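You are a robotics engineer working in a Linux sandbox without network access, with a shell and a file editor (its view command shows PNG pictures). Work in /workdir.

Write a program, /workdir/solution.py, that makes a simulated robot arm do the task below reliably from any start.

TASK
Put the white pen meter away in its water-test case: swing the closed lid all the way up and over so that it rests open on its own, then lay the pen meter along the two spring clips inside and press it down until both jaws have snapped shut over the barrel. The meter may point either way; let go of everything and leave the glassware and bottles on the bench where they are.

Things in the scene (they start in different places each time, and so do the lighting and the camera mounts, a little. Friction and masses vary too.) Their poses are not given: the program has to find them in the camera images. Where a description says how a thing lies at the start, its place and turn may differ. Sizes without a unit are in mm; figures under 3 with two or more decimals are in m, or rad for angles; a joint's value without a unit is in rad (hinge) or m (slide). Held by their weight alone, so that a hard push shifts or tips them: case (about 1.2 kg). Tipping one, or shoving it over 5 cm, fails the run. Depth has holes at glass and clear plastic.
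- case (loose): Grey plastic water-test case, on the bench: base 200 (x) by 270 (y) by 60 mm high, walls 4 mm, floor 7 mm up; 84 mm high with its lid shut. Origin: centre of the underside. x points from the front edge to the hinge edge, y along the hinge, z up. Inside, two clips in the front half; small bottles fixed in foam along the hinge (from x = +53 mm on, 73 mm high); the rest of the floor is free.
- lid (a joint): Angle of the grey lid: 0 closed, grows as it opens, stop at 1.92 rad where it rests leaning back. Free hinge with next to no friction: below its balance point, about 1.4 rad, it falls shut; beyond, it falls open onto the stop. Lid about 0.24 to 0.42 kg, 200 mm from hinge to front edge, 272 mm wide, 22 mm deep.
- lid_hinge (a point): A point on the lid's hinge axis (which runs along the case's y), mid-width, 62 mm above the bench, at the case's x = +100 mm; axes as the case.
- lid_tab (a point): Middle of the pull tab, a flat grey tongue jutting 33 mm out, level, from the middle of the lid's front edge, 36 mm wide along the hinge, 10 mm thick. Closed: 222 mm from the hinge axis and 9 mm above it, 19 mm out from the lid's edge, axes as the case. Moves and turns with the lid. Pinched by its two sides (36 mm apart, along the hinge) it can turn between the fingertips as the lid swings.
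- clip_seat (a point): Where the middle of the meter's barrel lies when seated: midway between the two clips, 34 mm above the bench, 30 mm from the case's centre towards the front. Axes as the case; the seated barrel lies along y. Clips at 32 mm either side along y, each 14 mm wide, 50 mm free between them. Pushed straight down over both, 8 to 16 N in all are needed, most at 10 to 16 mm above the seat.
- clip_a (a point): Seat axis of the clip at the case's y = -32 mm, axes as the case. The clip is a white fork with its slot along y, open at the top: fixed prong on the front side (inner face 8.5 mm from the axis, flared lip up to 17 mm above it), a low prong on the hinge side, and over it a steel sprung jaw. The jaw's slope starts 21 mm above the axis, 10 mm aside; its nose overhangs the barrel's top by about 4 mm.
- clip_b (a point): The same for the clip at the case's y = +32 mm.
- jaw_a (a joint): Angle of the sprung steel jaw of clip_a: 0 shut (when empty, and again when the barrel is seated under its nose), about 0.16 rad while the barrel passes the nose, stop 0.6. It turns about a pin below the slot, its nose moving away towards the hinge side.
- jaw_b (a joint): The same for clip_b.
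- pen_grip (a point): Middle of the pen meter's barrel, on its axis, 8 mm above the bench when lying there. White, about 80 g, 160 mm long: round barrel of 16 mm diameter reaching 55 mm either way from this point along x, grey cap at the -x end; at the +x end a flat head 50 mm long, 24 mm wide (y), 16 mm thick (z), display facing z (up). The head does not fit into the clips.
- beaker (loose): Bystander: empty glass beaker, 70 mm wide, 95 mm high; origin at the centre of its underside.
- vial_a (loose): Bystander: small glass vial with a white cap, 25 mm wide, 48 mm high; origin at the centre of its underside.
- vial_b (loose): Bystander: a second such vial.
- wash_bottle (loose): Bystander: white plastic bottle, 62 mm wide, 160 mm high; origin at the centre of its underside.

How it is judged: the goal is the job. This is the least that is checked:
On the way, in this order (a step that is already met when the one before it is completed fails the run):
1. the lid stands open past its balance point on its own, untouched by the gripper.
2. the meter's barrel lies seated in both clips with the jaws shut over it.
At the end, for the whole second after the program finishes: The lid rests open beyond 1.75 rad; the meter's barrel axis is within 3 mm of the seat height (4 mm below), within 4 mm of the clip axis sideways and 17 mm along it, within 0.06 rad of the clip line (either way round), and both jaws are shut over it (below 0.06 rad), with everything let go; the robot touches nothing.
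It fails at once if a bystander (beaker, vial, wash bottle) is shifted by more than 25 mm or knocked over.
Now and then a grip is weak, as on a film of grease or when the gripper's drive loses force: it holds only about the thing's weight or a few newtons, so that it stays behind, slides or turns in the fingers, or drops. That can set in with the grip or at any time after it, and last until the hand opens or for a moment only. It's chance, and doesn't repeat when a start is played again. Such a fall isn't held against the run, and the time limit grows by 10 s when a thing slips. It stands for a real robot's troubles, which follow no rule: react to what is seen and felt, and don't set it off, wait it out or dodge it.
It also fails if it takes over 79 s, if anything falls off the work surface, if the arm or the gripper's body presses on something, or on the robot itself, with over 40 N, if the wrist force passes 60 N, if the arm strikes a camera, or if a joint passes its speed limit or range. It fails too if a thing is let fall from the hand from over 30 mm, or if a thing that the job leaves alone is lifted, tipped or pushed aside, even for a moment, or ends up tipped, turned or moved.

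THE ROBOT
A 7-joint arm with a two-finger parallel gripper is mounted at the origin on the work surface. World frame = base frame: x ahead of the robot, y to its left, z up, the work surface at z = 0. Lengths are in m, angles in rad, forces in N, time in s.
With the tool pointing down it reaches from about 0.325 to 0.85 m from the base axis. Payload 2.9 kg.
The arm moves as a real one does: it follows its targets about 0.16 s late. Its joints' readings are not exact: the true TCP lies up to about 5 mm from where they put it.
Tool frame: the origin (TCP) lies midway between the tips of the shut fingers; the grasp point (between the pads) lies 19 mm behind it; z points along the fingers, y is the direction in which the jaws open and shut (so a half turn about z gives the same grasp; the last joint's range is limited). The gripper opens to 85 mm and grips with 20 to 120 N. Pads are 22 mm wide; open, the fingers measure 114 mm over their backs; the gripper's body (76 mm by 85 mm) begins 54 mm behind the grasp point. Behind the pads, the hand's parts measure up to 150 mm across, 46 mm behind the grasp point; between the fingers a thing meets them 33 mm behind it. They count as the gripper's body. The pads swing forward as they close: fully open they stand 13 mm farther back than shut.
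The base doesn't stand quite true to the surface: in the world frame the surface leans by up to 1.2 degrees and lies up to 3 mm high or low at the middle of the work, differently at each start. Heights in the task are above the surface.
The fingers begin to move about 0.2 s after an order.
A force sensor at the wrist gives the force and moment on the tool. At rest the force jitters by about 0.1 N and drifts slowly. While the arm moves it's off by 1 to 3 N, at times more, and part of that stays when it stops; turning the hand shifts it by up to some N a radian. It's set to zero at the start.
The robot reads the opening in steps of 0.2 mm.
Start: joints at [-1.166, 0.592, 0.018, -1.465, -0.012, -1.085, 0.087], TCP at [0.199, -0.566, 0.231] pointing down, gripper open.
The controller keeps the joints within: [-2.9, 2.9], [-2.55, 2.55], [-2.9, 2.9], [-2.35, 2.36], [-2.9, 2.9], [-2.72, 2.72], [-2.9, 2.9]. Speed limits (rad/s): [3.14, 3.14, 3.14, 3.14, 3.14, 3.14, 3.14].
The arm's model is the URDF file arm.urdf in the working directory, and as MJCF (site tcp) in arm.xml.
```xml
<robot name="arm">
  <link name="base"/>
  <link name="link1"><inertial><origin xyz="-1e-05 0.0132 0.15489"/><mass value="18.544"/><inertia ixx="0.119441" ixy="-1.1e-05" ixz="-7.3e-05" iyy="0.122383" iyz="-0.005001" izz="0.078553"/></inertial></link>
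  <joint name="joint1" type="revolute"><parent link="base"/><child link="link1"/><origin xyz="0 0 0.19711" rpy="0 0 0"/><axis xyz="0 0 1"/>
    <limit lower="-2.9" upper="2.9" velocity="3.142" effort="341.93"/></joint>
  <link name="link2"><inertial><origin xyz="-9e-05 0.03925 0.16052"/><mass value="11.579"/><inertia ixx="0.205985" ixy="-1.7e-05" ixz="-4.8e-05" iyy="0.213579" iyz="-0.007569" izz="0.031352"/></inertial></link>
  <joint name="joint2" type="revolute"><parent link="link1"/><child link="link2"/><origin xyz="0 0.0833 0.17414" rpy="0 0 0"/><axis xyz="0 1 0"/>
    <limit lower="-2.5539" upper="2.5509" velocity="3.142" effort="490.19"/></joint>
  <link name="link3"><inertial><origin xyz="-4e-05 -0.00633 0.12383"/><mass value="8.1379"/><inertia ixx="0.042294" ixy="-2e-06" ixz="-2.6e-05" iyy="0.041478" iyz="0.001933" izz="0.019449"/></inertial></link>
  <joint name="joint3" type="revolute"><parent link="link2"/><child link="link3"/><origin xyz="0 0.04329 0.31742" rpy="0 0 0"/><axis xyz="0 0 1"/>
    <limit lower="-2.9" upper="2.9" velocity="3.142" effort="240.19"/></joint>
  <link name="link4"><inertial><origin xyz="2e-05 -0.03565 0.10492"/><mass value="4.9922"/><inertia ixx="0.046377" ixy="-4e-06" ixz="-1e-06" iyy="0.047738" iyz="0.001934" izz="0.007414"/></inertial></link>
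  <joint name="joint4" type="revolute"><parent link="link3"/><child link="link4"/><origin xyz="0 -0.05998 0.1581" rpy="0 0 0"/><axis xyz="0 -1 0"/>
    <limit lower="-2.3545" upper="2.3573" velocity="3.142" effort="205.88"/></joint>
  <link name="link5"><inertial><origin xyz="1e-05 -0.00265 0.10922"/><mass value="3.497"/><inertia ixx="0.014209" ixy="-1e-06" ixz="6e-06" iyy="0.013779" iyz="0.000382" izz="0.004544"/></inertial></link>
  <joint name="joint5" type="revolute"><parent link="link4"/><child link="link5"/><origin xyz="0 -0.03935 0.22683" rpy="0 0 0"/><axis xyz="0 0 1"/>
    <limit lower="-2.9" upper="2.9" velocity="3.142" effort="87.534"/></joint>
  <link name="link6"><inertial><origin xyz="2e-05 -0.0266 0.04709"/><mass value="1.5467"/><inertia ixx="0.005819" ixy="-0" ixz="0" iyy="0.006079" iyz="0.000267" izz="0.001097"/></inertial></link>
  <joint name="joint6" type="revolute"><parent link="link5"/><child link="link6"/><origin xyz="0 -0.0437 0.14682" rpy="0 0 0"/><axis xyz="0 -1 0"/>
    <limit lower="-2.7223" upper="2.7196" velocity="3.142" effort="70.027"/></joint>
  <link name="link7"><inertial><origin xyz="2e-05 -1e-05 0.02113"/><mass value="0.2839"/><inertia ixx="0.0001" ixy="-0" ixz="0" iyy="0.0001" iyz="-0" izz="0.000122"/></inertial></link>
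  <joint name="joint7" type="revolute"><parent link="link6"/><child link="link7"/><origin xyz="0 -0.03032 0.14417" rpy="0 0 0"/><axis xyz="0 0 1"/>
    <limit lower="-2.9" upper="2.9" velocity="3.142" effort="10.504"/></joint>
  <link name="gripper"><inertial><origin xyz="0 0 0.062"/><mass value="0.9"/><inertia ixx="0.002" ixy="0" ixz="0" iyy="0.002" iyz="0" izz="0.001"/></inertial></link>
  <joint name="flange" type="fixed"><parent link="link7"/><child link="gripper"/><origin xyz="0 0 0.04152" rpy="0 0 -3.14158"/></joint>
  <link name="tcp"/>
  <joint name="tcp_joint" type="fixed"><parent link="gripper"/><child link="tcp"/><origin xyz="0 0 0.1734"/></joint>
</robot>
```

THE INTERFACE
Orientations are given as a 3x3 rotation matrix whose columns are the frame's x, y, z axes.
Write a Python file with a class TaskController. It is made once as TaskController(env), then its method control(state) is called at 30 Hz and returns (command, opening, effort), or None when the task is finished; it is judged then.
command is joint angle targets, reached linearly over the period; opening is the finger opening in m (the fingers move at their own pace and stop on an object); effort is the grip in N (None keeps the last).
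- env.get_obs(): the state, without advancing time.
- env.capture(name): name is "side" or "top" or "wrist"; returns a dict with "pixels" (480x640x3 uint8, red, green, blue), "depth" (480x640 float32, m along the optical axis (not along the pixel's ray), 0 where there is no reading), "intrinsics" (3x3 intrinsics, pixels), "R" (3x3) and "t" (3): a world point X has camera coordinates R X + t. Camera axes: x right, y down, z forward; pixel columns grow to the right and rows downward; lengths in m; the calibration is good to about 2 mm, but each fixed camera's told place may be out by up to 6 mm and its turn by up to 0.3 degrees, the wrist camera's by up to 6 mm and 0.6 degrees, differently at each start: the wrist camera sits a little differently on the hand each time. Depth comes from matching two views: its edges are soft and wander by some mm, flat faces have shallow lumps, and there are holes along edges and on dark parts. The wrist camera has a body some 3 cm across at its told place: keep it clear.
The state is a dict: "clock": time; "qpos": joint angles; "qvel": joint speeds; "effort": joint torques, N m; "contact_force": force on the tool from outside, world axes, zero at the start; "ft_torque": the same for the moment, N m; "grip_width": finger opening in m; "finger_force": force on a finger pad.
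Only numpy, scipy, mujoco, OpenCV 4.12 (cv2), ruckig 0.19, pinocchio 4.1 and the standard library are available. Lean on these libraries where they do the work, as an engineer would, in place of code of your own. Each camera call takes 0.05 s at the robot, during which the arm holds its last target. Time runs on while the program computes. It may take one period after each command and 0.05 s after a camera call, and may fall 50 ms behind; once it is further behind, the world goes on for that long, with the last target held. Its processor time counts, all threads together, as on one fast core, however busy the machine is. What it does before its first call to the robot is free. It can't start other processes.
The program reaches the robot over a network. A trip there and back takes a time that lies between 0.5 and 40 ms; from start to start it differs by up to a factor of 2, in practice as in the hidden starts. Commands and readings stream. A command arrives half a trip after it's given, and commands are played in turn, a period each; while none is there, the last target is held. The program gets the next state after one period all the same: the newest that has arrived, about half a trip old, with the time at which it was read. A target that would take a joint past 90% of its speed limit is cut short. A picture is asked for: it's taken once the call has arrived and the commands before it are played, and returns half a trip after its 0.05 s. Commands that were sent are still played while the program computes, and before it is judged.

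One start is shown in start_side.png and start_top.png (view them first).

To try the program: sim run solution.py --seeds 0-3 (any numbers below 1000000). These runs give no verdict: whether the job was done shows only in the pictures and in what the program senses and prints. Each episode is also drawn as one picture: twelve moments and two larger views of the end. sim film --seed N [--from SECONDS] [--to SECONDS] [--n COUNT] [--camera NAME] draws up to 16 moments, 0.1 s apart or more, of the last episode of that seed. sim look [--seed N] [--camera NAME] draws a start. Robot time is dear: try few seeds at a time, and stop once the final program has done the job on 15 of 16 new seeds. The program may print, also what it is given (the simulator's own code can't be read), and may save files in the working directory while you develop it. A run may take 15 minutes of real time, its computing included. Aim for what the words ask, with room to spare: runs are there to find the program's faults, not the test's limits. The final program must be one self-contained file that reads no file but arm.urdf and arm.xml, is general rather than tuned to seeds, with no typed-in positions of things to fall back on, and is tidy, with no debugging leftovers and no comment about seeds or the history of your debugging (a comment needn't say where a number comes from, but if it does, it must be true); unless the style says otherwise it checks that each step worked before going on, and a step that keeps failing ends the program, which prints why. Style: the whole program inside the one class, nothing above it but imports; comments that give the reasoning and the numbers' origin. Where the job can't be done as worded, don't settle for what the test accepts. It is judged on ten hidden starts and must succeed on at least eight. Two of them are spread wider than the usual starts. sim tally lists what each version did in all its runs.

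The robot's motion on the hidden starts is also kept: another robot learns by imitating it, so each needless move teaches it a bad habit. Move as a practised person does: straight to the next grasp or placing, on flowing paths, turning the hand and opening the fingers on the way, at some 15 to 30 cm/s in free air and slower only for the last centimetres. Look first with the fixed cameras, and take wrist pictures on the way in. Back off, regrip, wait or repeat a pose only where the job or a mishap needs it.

View /workdir/start_side.png

View /workdir/start_top.png

```bash
cd /workdir; ls -la; cat arm.xml; sim --help; sim run --help; sim look --help; sim film --help; nproc; python -V; which python sim
```

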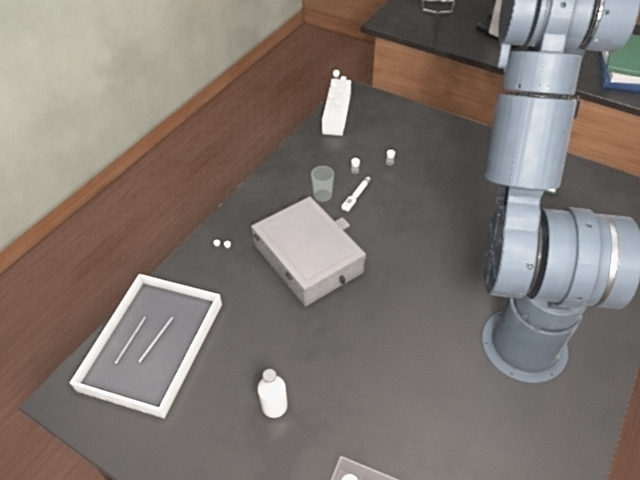

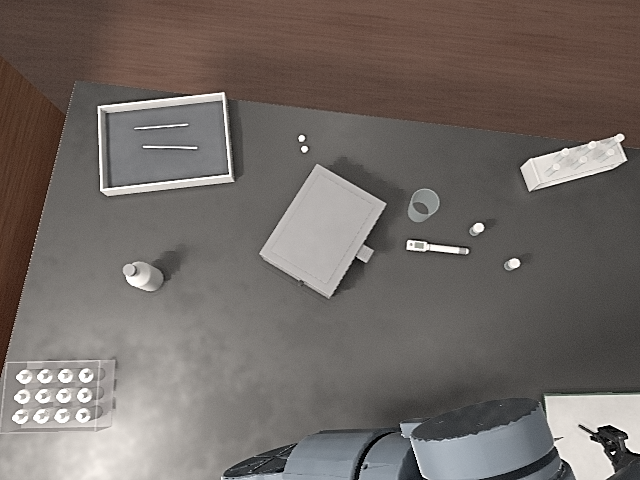

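```text
total 812
drwxr-xr-x  3 agent agent   4096 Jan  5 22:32 .
drwxr-xr-x 23 root  root    4096 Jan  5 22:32 ..
-rw-r--r--  1 agent agent   3506 Jan  1  1970 arm.urdf
-rw-r--r--  1 agent agent   2439 Jan  1  1970 arm.xml
drwxr-xr-x  2 agent agent   4096 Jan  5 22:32 pics
-rw-r--r--  1 agent agent 396724 Jan  1  1970 start_side.png
-rw-r--r--  1 agent agent 411446 Jan  1  1970 start_top.png
<mujoco model="arm">
  <compiler angle="radian" eulerseq="XYZ"/>
  <worldbody>
    <body name="link1" pos="0 0 0.19711" euler="0 0 0">
      <joint name="joint1" axis="0 0 1" range="-2.9 2.9" armature="8.77"/>
      <inertial pos="-1e-05 0.0132 0.15489" mass="18.544" fullinertia="0.119441 0.122383 0.078553 -1.1e-05 -7.3e-05 -0.005001"/>
      <body name="link2" pos="0 0.0833 0.17414" euler="0 0 0">
        <joint name="joint2" axis="0 1 0" range="-2.5539 2.5509" armature="25.7"/>
        <inertial pos="-9e-05 0.03925 0.16052" mass="11.579" fullinertia="0.205985 0.213579 0.031352 -1.7e-05 -4.8e-05 -0.007569"/>
        <body name="link3" pos="0 0.04329 0.31742" euler="0 0 0">
          <joint name="joint3" axis="0 0 1" range="-2.9 2.9" armature="4.81"/>
          <inertial pos="-4e-05 -0.00633 0.12383" mass="8.1379" fullinertia="0.042294 0.041478 0.019449 -2e-06 -2.6e-05 0.001933"/>
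          <body name="link4" pos="0 -0.05998 0.1581" euler="0 0 0">
            <joint name="joint4" axis="0 -1 0" range="-2.3545 2.3573" armature="4.63"/>
            <inertial pos="2e-05 -0.03565 0.10492" mass="4.9922" fullinertia="0.046377 0.047738 0.007414 -4e-06 -1e-06 0.001934"/>
            <body name="link5" pos="0 -0.03935 0.22683" euler="0 0 0">
              <joint name="joint5" axis="0 0 1" range="-2.9 2.9" armature="0.949"/>
              <inertial pos="1e-05 -0.00265 0.10922" mass="3.497" fullinertia="0.014209 0.013779 0.004544 -1e-06 6e-06 0.000382"/>
              <body name="link6" pos="0 -0.0437 0.14682" euler="0 0 0">
                <joint name="joint6" axis="0 -1 0" range="-2.7223 2.7196" armature="0.903"/>
                <inertial pos="2e-05 -0.0266 0.04709" mass="1.5467" fullinertia="0.005819 0.006079 0.001097 -0 0 0.000267"/>
                <body name="link7" pos="0 -0.03032 0.14417" euler="0 0 0">
                  <joint name="joint7" axis="0 0 1" range="-2.9 2.9" armature="0.0408"/>
                  <inertial pos="2e-05 -1e-05 0.02113" mass="0.2839" fullinertia="0.0001 0.0001 0.000122 -0 0 -0"/>
                  <body name="gripper" pos="0 0 0.04152" euler="0 0 -3.14158">
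                    <inertial pos="0 0 0.062" mass="0.9" diaginertia="0.002 0.002 0.001"/>
                    <site name="tcp" pos="0 0 0.1734"/>
                  </body>
                </body>
              </body>
            </body>
          </body>
        </body>
      </body>
    </body>
  </worldbody>
</mujoco>usage: sim [-h] {run,look,film,tally} ...

positional arguments:
  {run,look,film,tally}

options:
  -h, --help            show this help message and exit
usage: sim run [-h] [--seeds SEEDS] [--film] program

positional arguments:
  program

options:
  -h, --help     show this help message and exit
  --seeds SEEDS
  --film
usage: sim look [-h] [--seed SEED] [--camera CAMERA]

options:
  -h, --help       show this help message and exit
  --seed SEED
  --camera CAMERA
usage: sim film [-h] [--seed SEED] [--from START] [--to STOP] [--n N]
                [--camera CAMERA]

options:
  -h, --help       show this help message and exit
  --seed SEED
  --from START
  --to STOP
  --n N
  --camera CAMERA
4
Python 3.13.15
/bin/python
/bin/sim
```

```bash
cd /workdir; mkdir -p dev data; cat > dev/grab.py <<'E'
import numpy as np, pickle, time, os
class TaskController:
    def __init__(s, env):
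        s.env=env
    def control(s, st):
        d={n:s.env.capture(n) for n in ("top","side","wrist")}
        d['top2']=s.env.capture("top")
        d['st']=st
        k=len(os.listdir('/workdir/data'))
        fn='/workdir/data/g_%.4f.pkl'%(d['top']['t'][0])
        pickle.dump(d,open(fn,'wb'))
        print(fn, st)
        for n in ("top","side","wrist"):
            c=d[n]; print(n,c['intrinsics'][0],-c['R'].T@c['t'],c['R'][2])
        return None
E
time sim run dev/grab.py --seeds 0-3; ls data pics
```

```text
seed 0: ran (1.58 s)
  peaks (forces smoothed over 0.04 s; joint_speed as a share of its limit): {'wrist_N': 0.14, 'joint_speed': 0.0}
  printed:
    /workdir/data/g_0.0293.pkl {'clock': 0.0, 'qpos': array([-1.16629536,  0.5920271 ,  0.01994004, -1.46511326, -0.01049118,
           -1.08495419,  0.08720855]), 'qvel': array([-0.00606572, -0.00107845, -0.00471516,  0.00180985, -0.0004711 ,
            0.00050881,  0.00048312]), 'effort': array([-9.43405994e-01, -1.25425862e+02, -6.92844467e+00,  4.00924029e+01,
           -1.80018513e+00, -2.79180469e-02,  4.84304648e-03]), 'contact_force': array([0., 0., 0.]), 'ft_torque': array([-0.00412517, -0.00266831, -0.00620491]), 'finger_force': 0.0, 'grip_width': 0.085405}
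    top [508.69390091   0.         321.81644911] [0.33215903 0.004036   1.31094927] [ 0.2100105   0.00806626 -0.97766586]
    side [575.68119542   0.         317.94984577] [0.02939156 0.87905011 1.30660613] [ 0.35186229 -0.53502299 -0.76807768]
    wrist [513.56476717   0.         316.29918389] [ 0.22411256 -0.63668274  0.37394049] [-0.09646951  0.27732509 -0.95592072]
seed 1: ran (1.57 s)
  peaks (forces smoothed over 0.04 s; joint_speed as a share of its limit): {'wrist_N': 0.14, 'joint_speed': 0.0}
  printed:
    /workdir/data/g_0.0521.pkl {'clock': 0.0, 'qpos': array([-1.16659664,  0.59203319,  0.01979371, -1.4651189 , -0.01053376,
           -1.08492873,  0.0871976 ]), 'qvel': array([-0.00543839, -0.00065796, -0.0019766 ,  0.0027292 , -0.00030305,
            0.00022795,  0.0002443 ]), 'effort': array([ 9.51446833e-01, -1.25786400e+02, -6.42130277e+00,  4.00135346e+01,
           -1.73396351e+00, -4.24007534e-02,  4.85886413e-03]), 'contact_force': array([0., 0., 0.]), 'ft_torque': array([ 0.00612307, -0.0140093 ,  0.00414479]), 'finger_force': 0.0, 'grip_width': 0.085405}
    top [508.69390091   0.         321.81644911] [0.33538284 0.03034428 1.33434554] [ 0.20009583 -0.00116295 -0.97977564]
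    side [575.68119542   0.         317.94984577] [0.0499105  0.90964786 1.31769426] [ 0.33618275 -0.54385705 -0.76889575]
    wrist [513.56476717   0.         316.29918389] [ 0.22384556 -0.63676699  0.37395702] [-0.09645426  0.27731001 -0.95592664]
seed 2: ran (1.58 s)
  peaks (forces smoothed over 0.04 s; joint_speed as a share of its limit): {'wrist_N': 0.33, 'joint_speed': 0.0}
  printed:
    /workdir/data/g_0.0723.pkl {'clock': 0.0, 'qpos': array([-1.16623663,  0.6017731 ,  0.01999728, -1.46462904, -0.01048037,
           -1.08492905,  0.08720156]), 'qvel': array([-6.93081668e-03, -4.02184504e-03, -6.30777804e-03,  1.27841939e-03,
           -1.43004493e-03,  5.05304160e-04, -6.70666354e-05]), 'effort': array([-1.45518938e+00, -8.09868300e+01, -7.15726087e+00,  3.95178989e+01,
           -1.80379052e+00, -5.46017287e-02, -7.34506926e-04]), 'contact_force': array([0., 0., 0.]), 'ft_torque': array([ 0.00154207,  0.0080451 , -0.00438166]), 'finger_force': 0.0, 'grip_width': 0.085405}
    top [508.69390091   0.         321.81644911] [0.31987689 0.02681648 1.33553482] [ 0.21627985 -0.00929549 -0.97628716]
    side [575.68119542   0.         317.94984577] [0.02050581 0.89273675 1.34141369] [ 0.3572552  -0.53267423 -0.76722024]
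    wrist [513.56476717   0.         316.29918389] [ 0.22427661 -0.63679823  0.36748282] [-0.09997267  0.28558266 -0.95312539]
seed 3: ran (1.61 s)
  peaks (forces smoothed over 0.04 s; joint_speed as a share of its limit): {'wrist_N': 0.32, 'joint_speed': 0.0}
  printed:
    /workdir/data/g_0.0276.pkl {'clock': 0.0, 'qpos': array([-1.16613567,  0.60189787,  0.02011195, -1.46463291, -0.01045167,
           -1.08489859,  0.08720342]), 'qvel': array([-0.00767628, -0.00388931, -0.00749919,  0.00200982, -0.00275843,
           -0.00107804,  0.00035468]), 'effort': array([-1.60649916e+00, -8.20065254e+01, -7.64313676e+00,  3.92780217e+01,
           -1.82357166e+00, -1.00296436e-01,  5.90709287e-03]), 'contact_force': array([0., 0., 0.]), 'ft_torque': array([-0.00407517, -0.00566522, -0.0086631 ]), 'finger_force': 0.0, 'grip_width': 0.085405}
    top [508.69390091   0.         321.81644911] [0.31221992 0.02169126 1.32799962] [ 0.20589164  0.01447565 -0.97846772]
    side [575.68119542   0.         317.94984577] [-0.01713906  0.90996388  1.28580293] [ 0.37123485 -0.55795753 -0.74220488]
    wrist [513.56476717   0.         316.29918389] [ 0.22437098 -0.63678225  0.36740117] [-0.09999378  0.28565505 -0.95310148]
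4 run
data:
g_0.0276.pkl
g_0.0293.pkl
g_0.0521.pkl
g_0.0723.pkl

pics:

real	0m5.011s
user	0m0.023s
sys	0m0.008s
```

```bash
cd /workdir; mv data/g_0.0293.pkl data/s0.pkl; mv data/g_0.0521.pkl data/s1.pkl; mv data/g_0.0723.pkl data/s2.pkl; mv data/g_0.0276.pkl data/s3.pkl
sim run dev/grab.py --seeds 4-19 > dev/log.txt; python - <<'E'
import re,os
t=open('/workdir/dev/log.txt').read()
for s,f in re.findall(r'seed (\d+):.*?(/workdir/data/g_\S+)',t,re.S): os.rename(f,'/workdir/data/s%s.pkl'%s)
import pickle,cv2,numpy as np
for nm,rg in (('a',range(0,9)),('b',range(9,18))):
    ims=[pickle.load(open('/workdir/data/s%d.pkl'%i,'rb'))['top']['pixels'] for i in rg]
    cv2.imwrite('/workdir/dev/m%s.png'%nm,np.vstack([np.hstack(ims[i:i+3]) for i in (0,3,6)])[:,:,::-1])
E
ls data pics; tail -3 dev/log.txt
```

View /workdir/dev/ma.png

View /workdir/dev/mb.png

```text
data:
s0.pkl
s1.pkl
s10.pkl
s11.pkl
s12.pkl
s13.pkl
s14.pkl
s15.pkl
s16.pkl
s17.pkl
s18.pkl
s19.pkl
s2.pkl
s3.pkl
s4.pkl
s5.pkl
s6.pkl
s7.pkl
s8.pkl
s9.pkl

pics:
    side [575.68119542   0.         317.94984577] [0.01363709 0.88187276 1.31854385] [ 0.35447204 -0.52793213 -0.77177538]
    wrist [513.56476717   0.         316.29918389] [ 0.22417255 -0.63667826  0.37395038] [-0.09645772  0.27729174 -0.95593159]
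16 run
```

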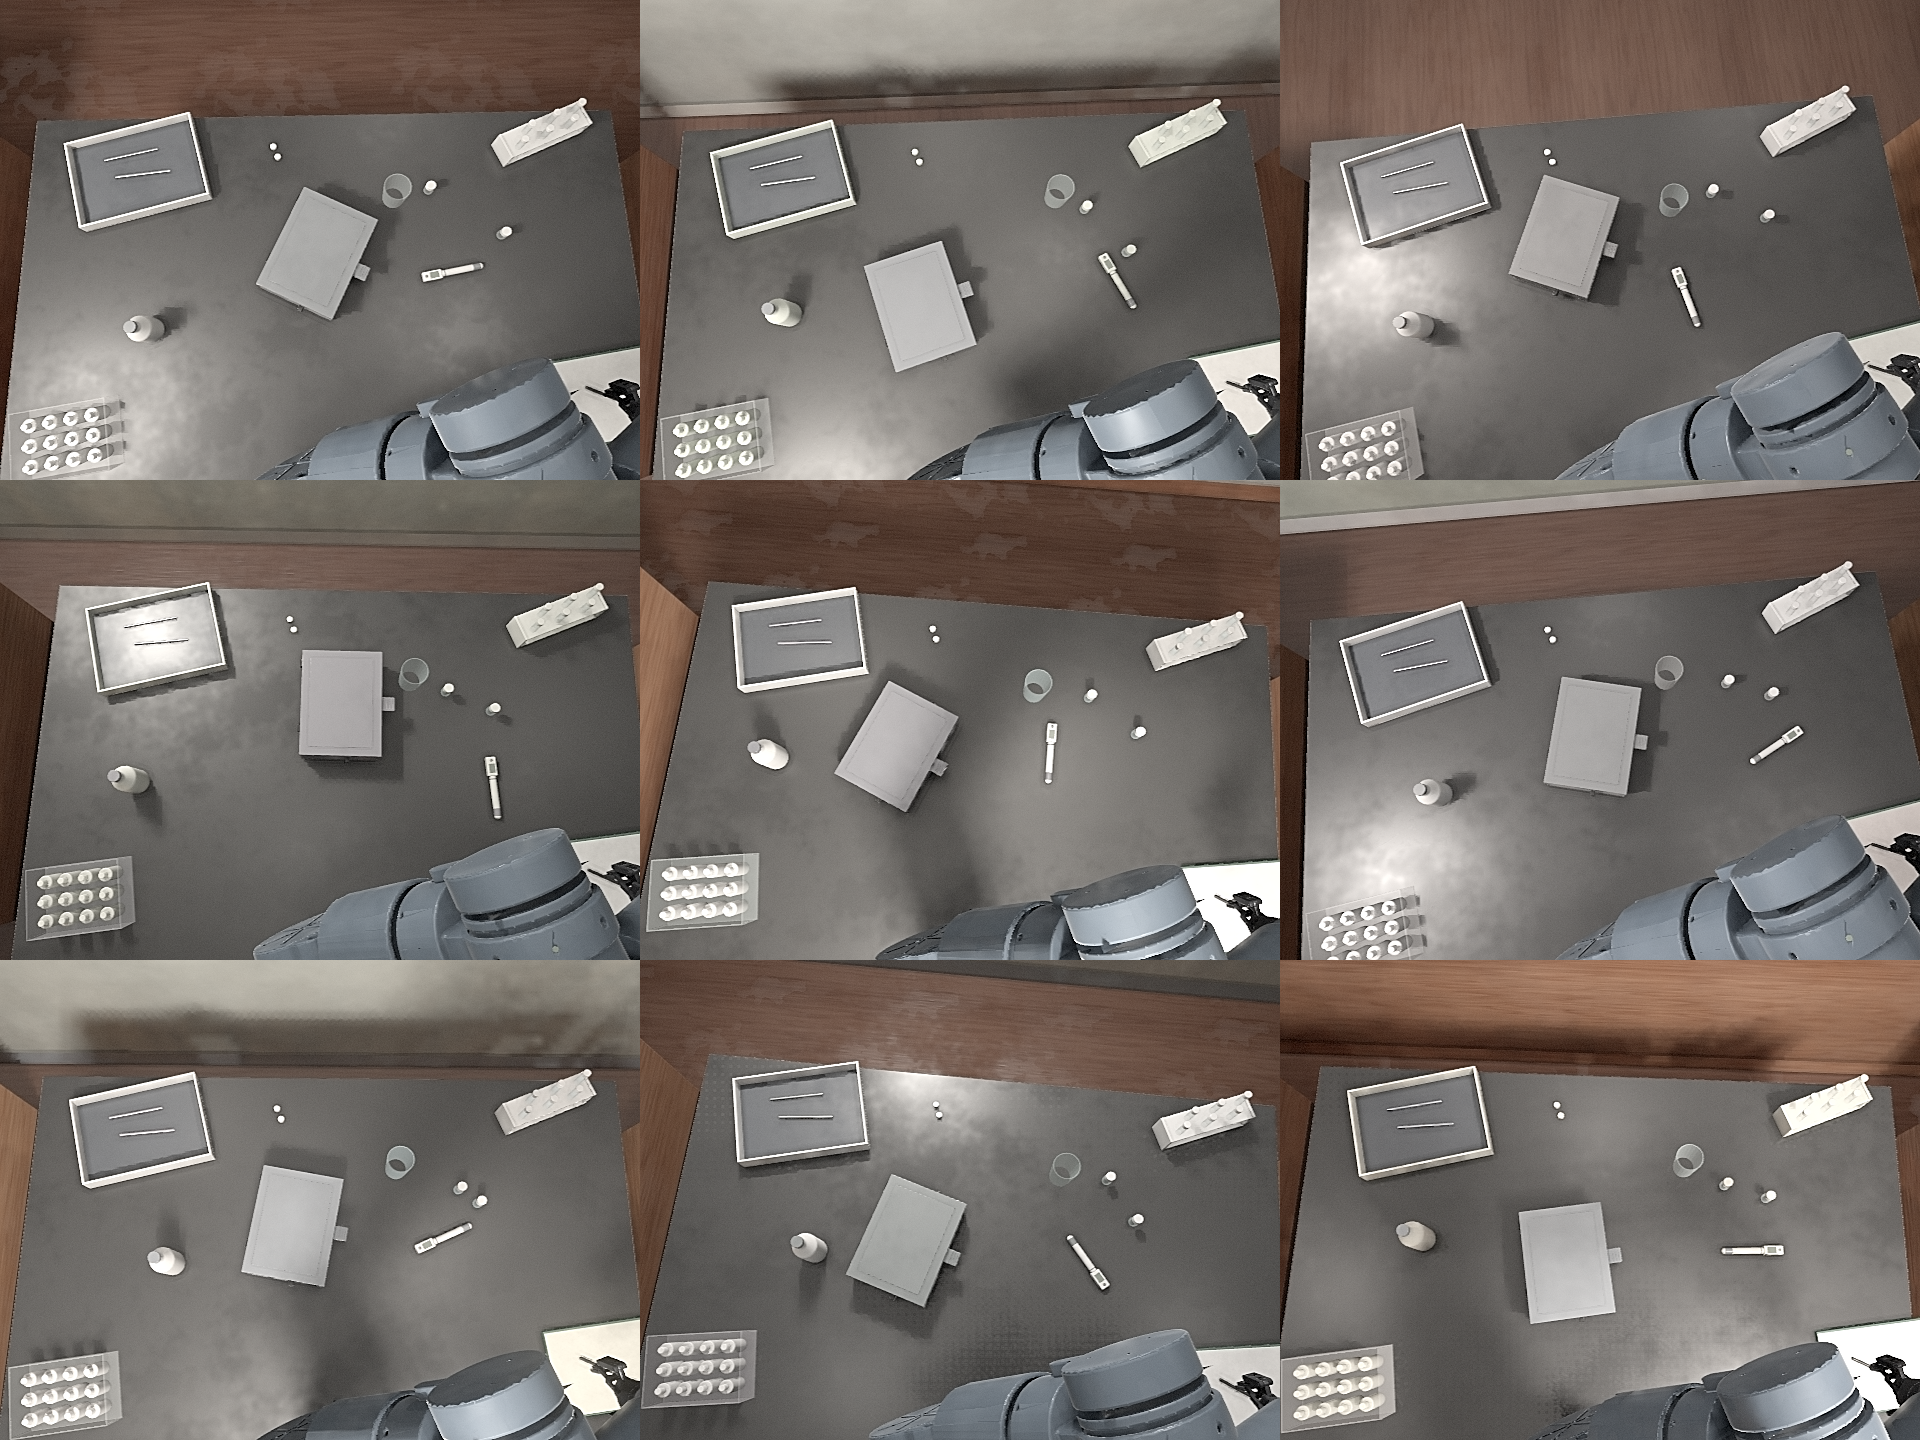

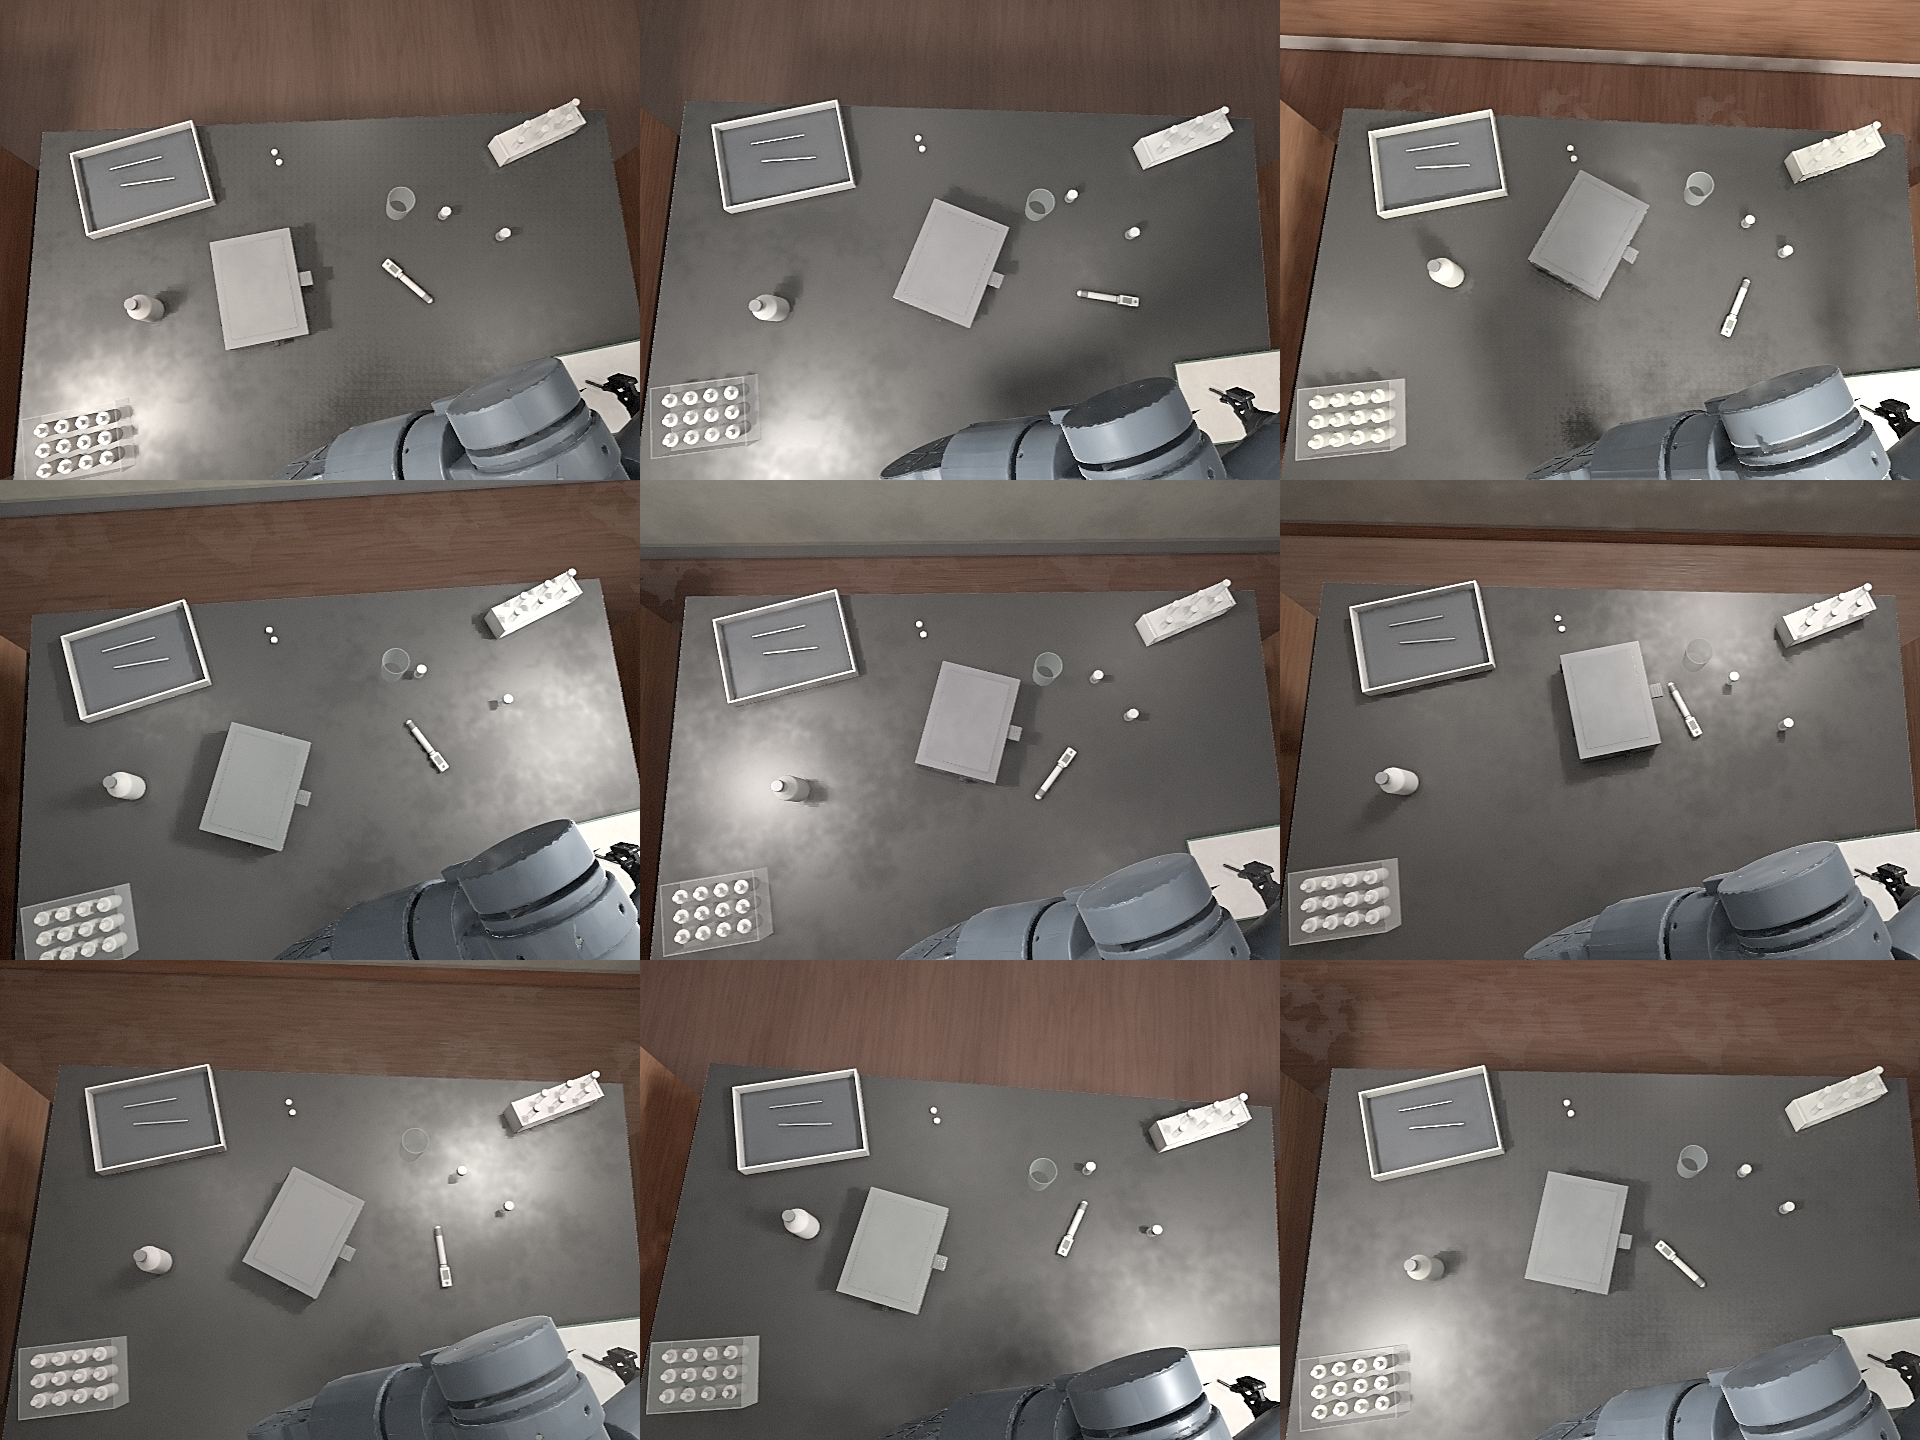

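```bash
cd /workdir; cat > dev/u.py <<'E'
import pickle,cv2,numpy as np,mujoco
def load(i): return pickle.load(open('/workdir/data/s%d.pkl'%i,'rb'))
def cloud(c):
    K=c['intrinsics'];v,u=np.mgrid[:480,:640];z=c['depth']
    P=np.stack([(u-K[0,2])/K[0,0]*z,(v-K[1,2])/K[1,1]*z,z],-1)
    return (P-c['t'])@c['R']
def hcol(c,lo=-0.01,hi=0.1):
    h=cloud(c)[...,2]
    im=cv2.applyColorMap(np.clip((h-lo)/(hi-lo)*255,0,255).astype(np.uint8),cv2.COLORMAP_TURBO); im[c['depth']==0]=0
    return im
m=mujoco.MjModel.from_xml_path('/workdir/arm.xml');d=mujoco.MjData(m)
def fk(q):
    d.qpos[:]=q;mujoco.mj_kinematics(m,d);return d.site_xpos[0].copy(),d.site_xmat[0].reshape(3,3).copy()
E
cd dev; python - <<'E'
from u import *
np.set_printoptions(precision=4,suppress=True)
D=load(14)
a=np.hstack([D[n]['pixels'][:,:,::-1] for n in('top','side','wrist')])
b=np.hstack([hcol(D[n]) for n in('top','side','wrist')])
z=lambda im:cv2.resize(im[140:300,260:473],(640,480),interpolation=cv2.INTER_NEAREST)
c=np.hstack([z(D['top']['pixels'][:,:,::-1]),z(hcol(D['top'])),z(hcol(D['top2'],-0.01,0.03))])
cv2.imwrite('v.png',np.vstack([a,b,c]))
for i in range(4):
    D=load(i);p,R=fk(D['st']['qpos']);c=D['wrist']
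    print(p,R.T@(-c['R'].T@c['t']-p));print(R.T@c['R'].T)
print(R, c['intrinsics'],D['top']['intrinsics'])
E
```

View /workdir/dev/v.png

```text
[ 0.2001 -0.5656  0.2309] [ 0.0749  0.0007 -0.1431]
[[ 0.001  -0.9561 -0.2931]
 [ 1.      0.0008  0.0006]
 [-0.0003 -0.2931  0.9561]]
[ 0.1998 -0.5657  0.2309] [ 0.0749  0.0007 -0.1431]
[[ 0.001  -0.9561 -0.2931]
 [ 1.      0.0009  0.0006]
 [-0.0003 -0.2931  0.9561]]
[ 0.1997 -0.5645  0.2252] [ 0.0749  0.0007 -0.143 ]
[[ 0.001  -0.956  -0.2933]
 [ 1.      0.0009  0.0006]
 [-0.0003 -0.2933  0.956 ]]
[ 0.1998 -0.5645  0.2251] [ 0.0749  0.0007 -0.143 ]
[[ 0.001  -0.956  -0.2932]
 [ 1.      0.0008  0.0006]
 [-0.0003 -0.2932  0.956 ]]
[[ 0.3325 -0.9431 -0.002 ]
 [-0.943  -0.3325  0.0097]
 [-0.0099 -0.0013 -1.    ]] [[513.5648   0.     316.2992]
 [  0.     513.5648 235.3487]
 [  0.       0.       1.    ]] [[508.6939   0.     321.8164]
 [  0.     508.6939 246.4601]
 [  0.       0.       1.    ]]
```

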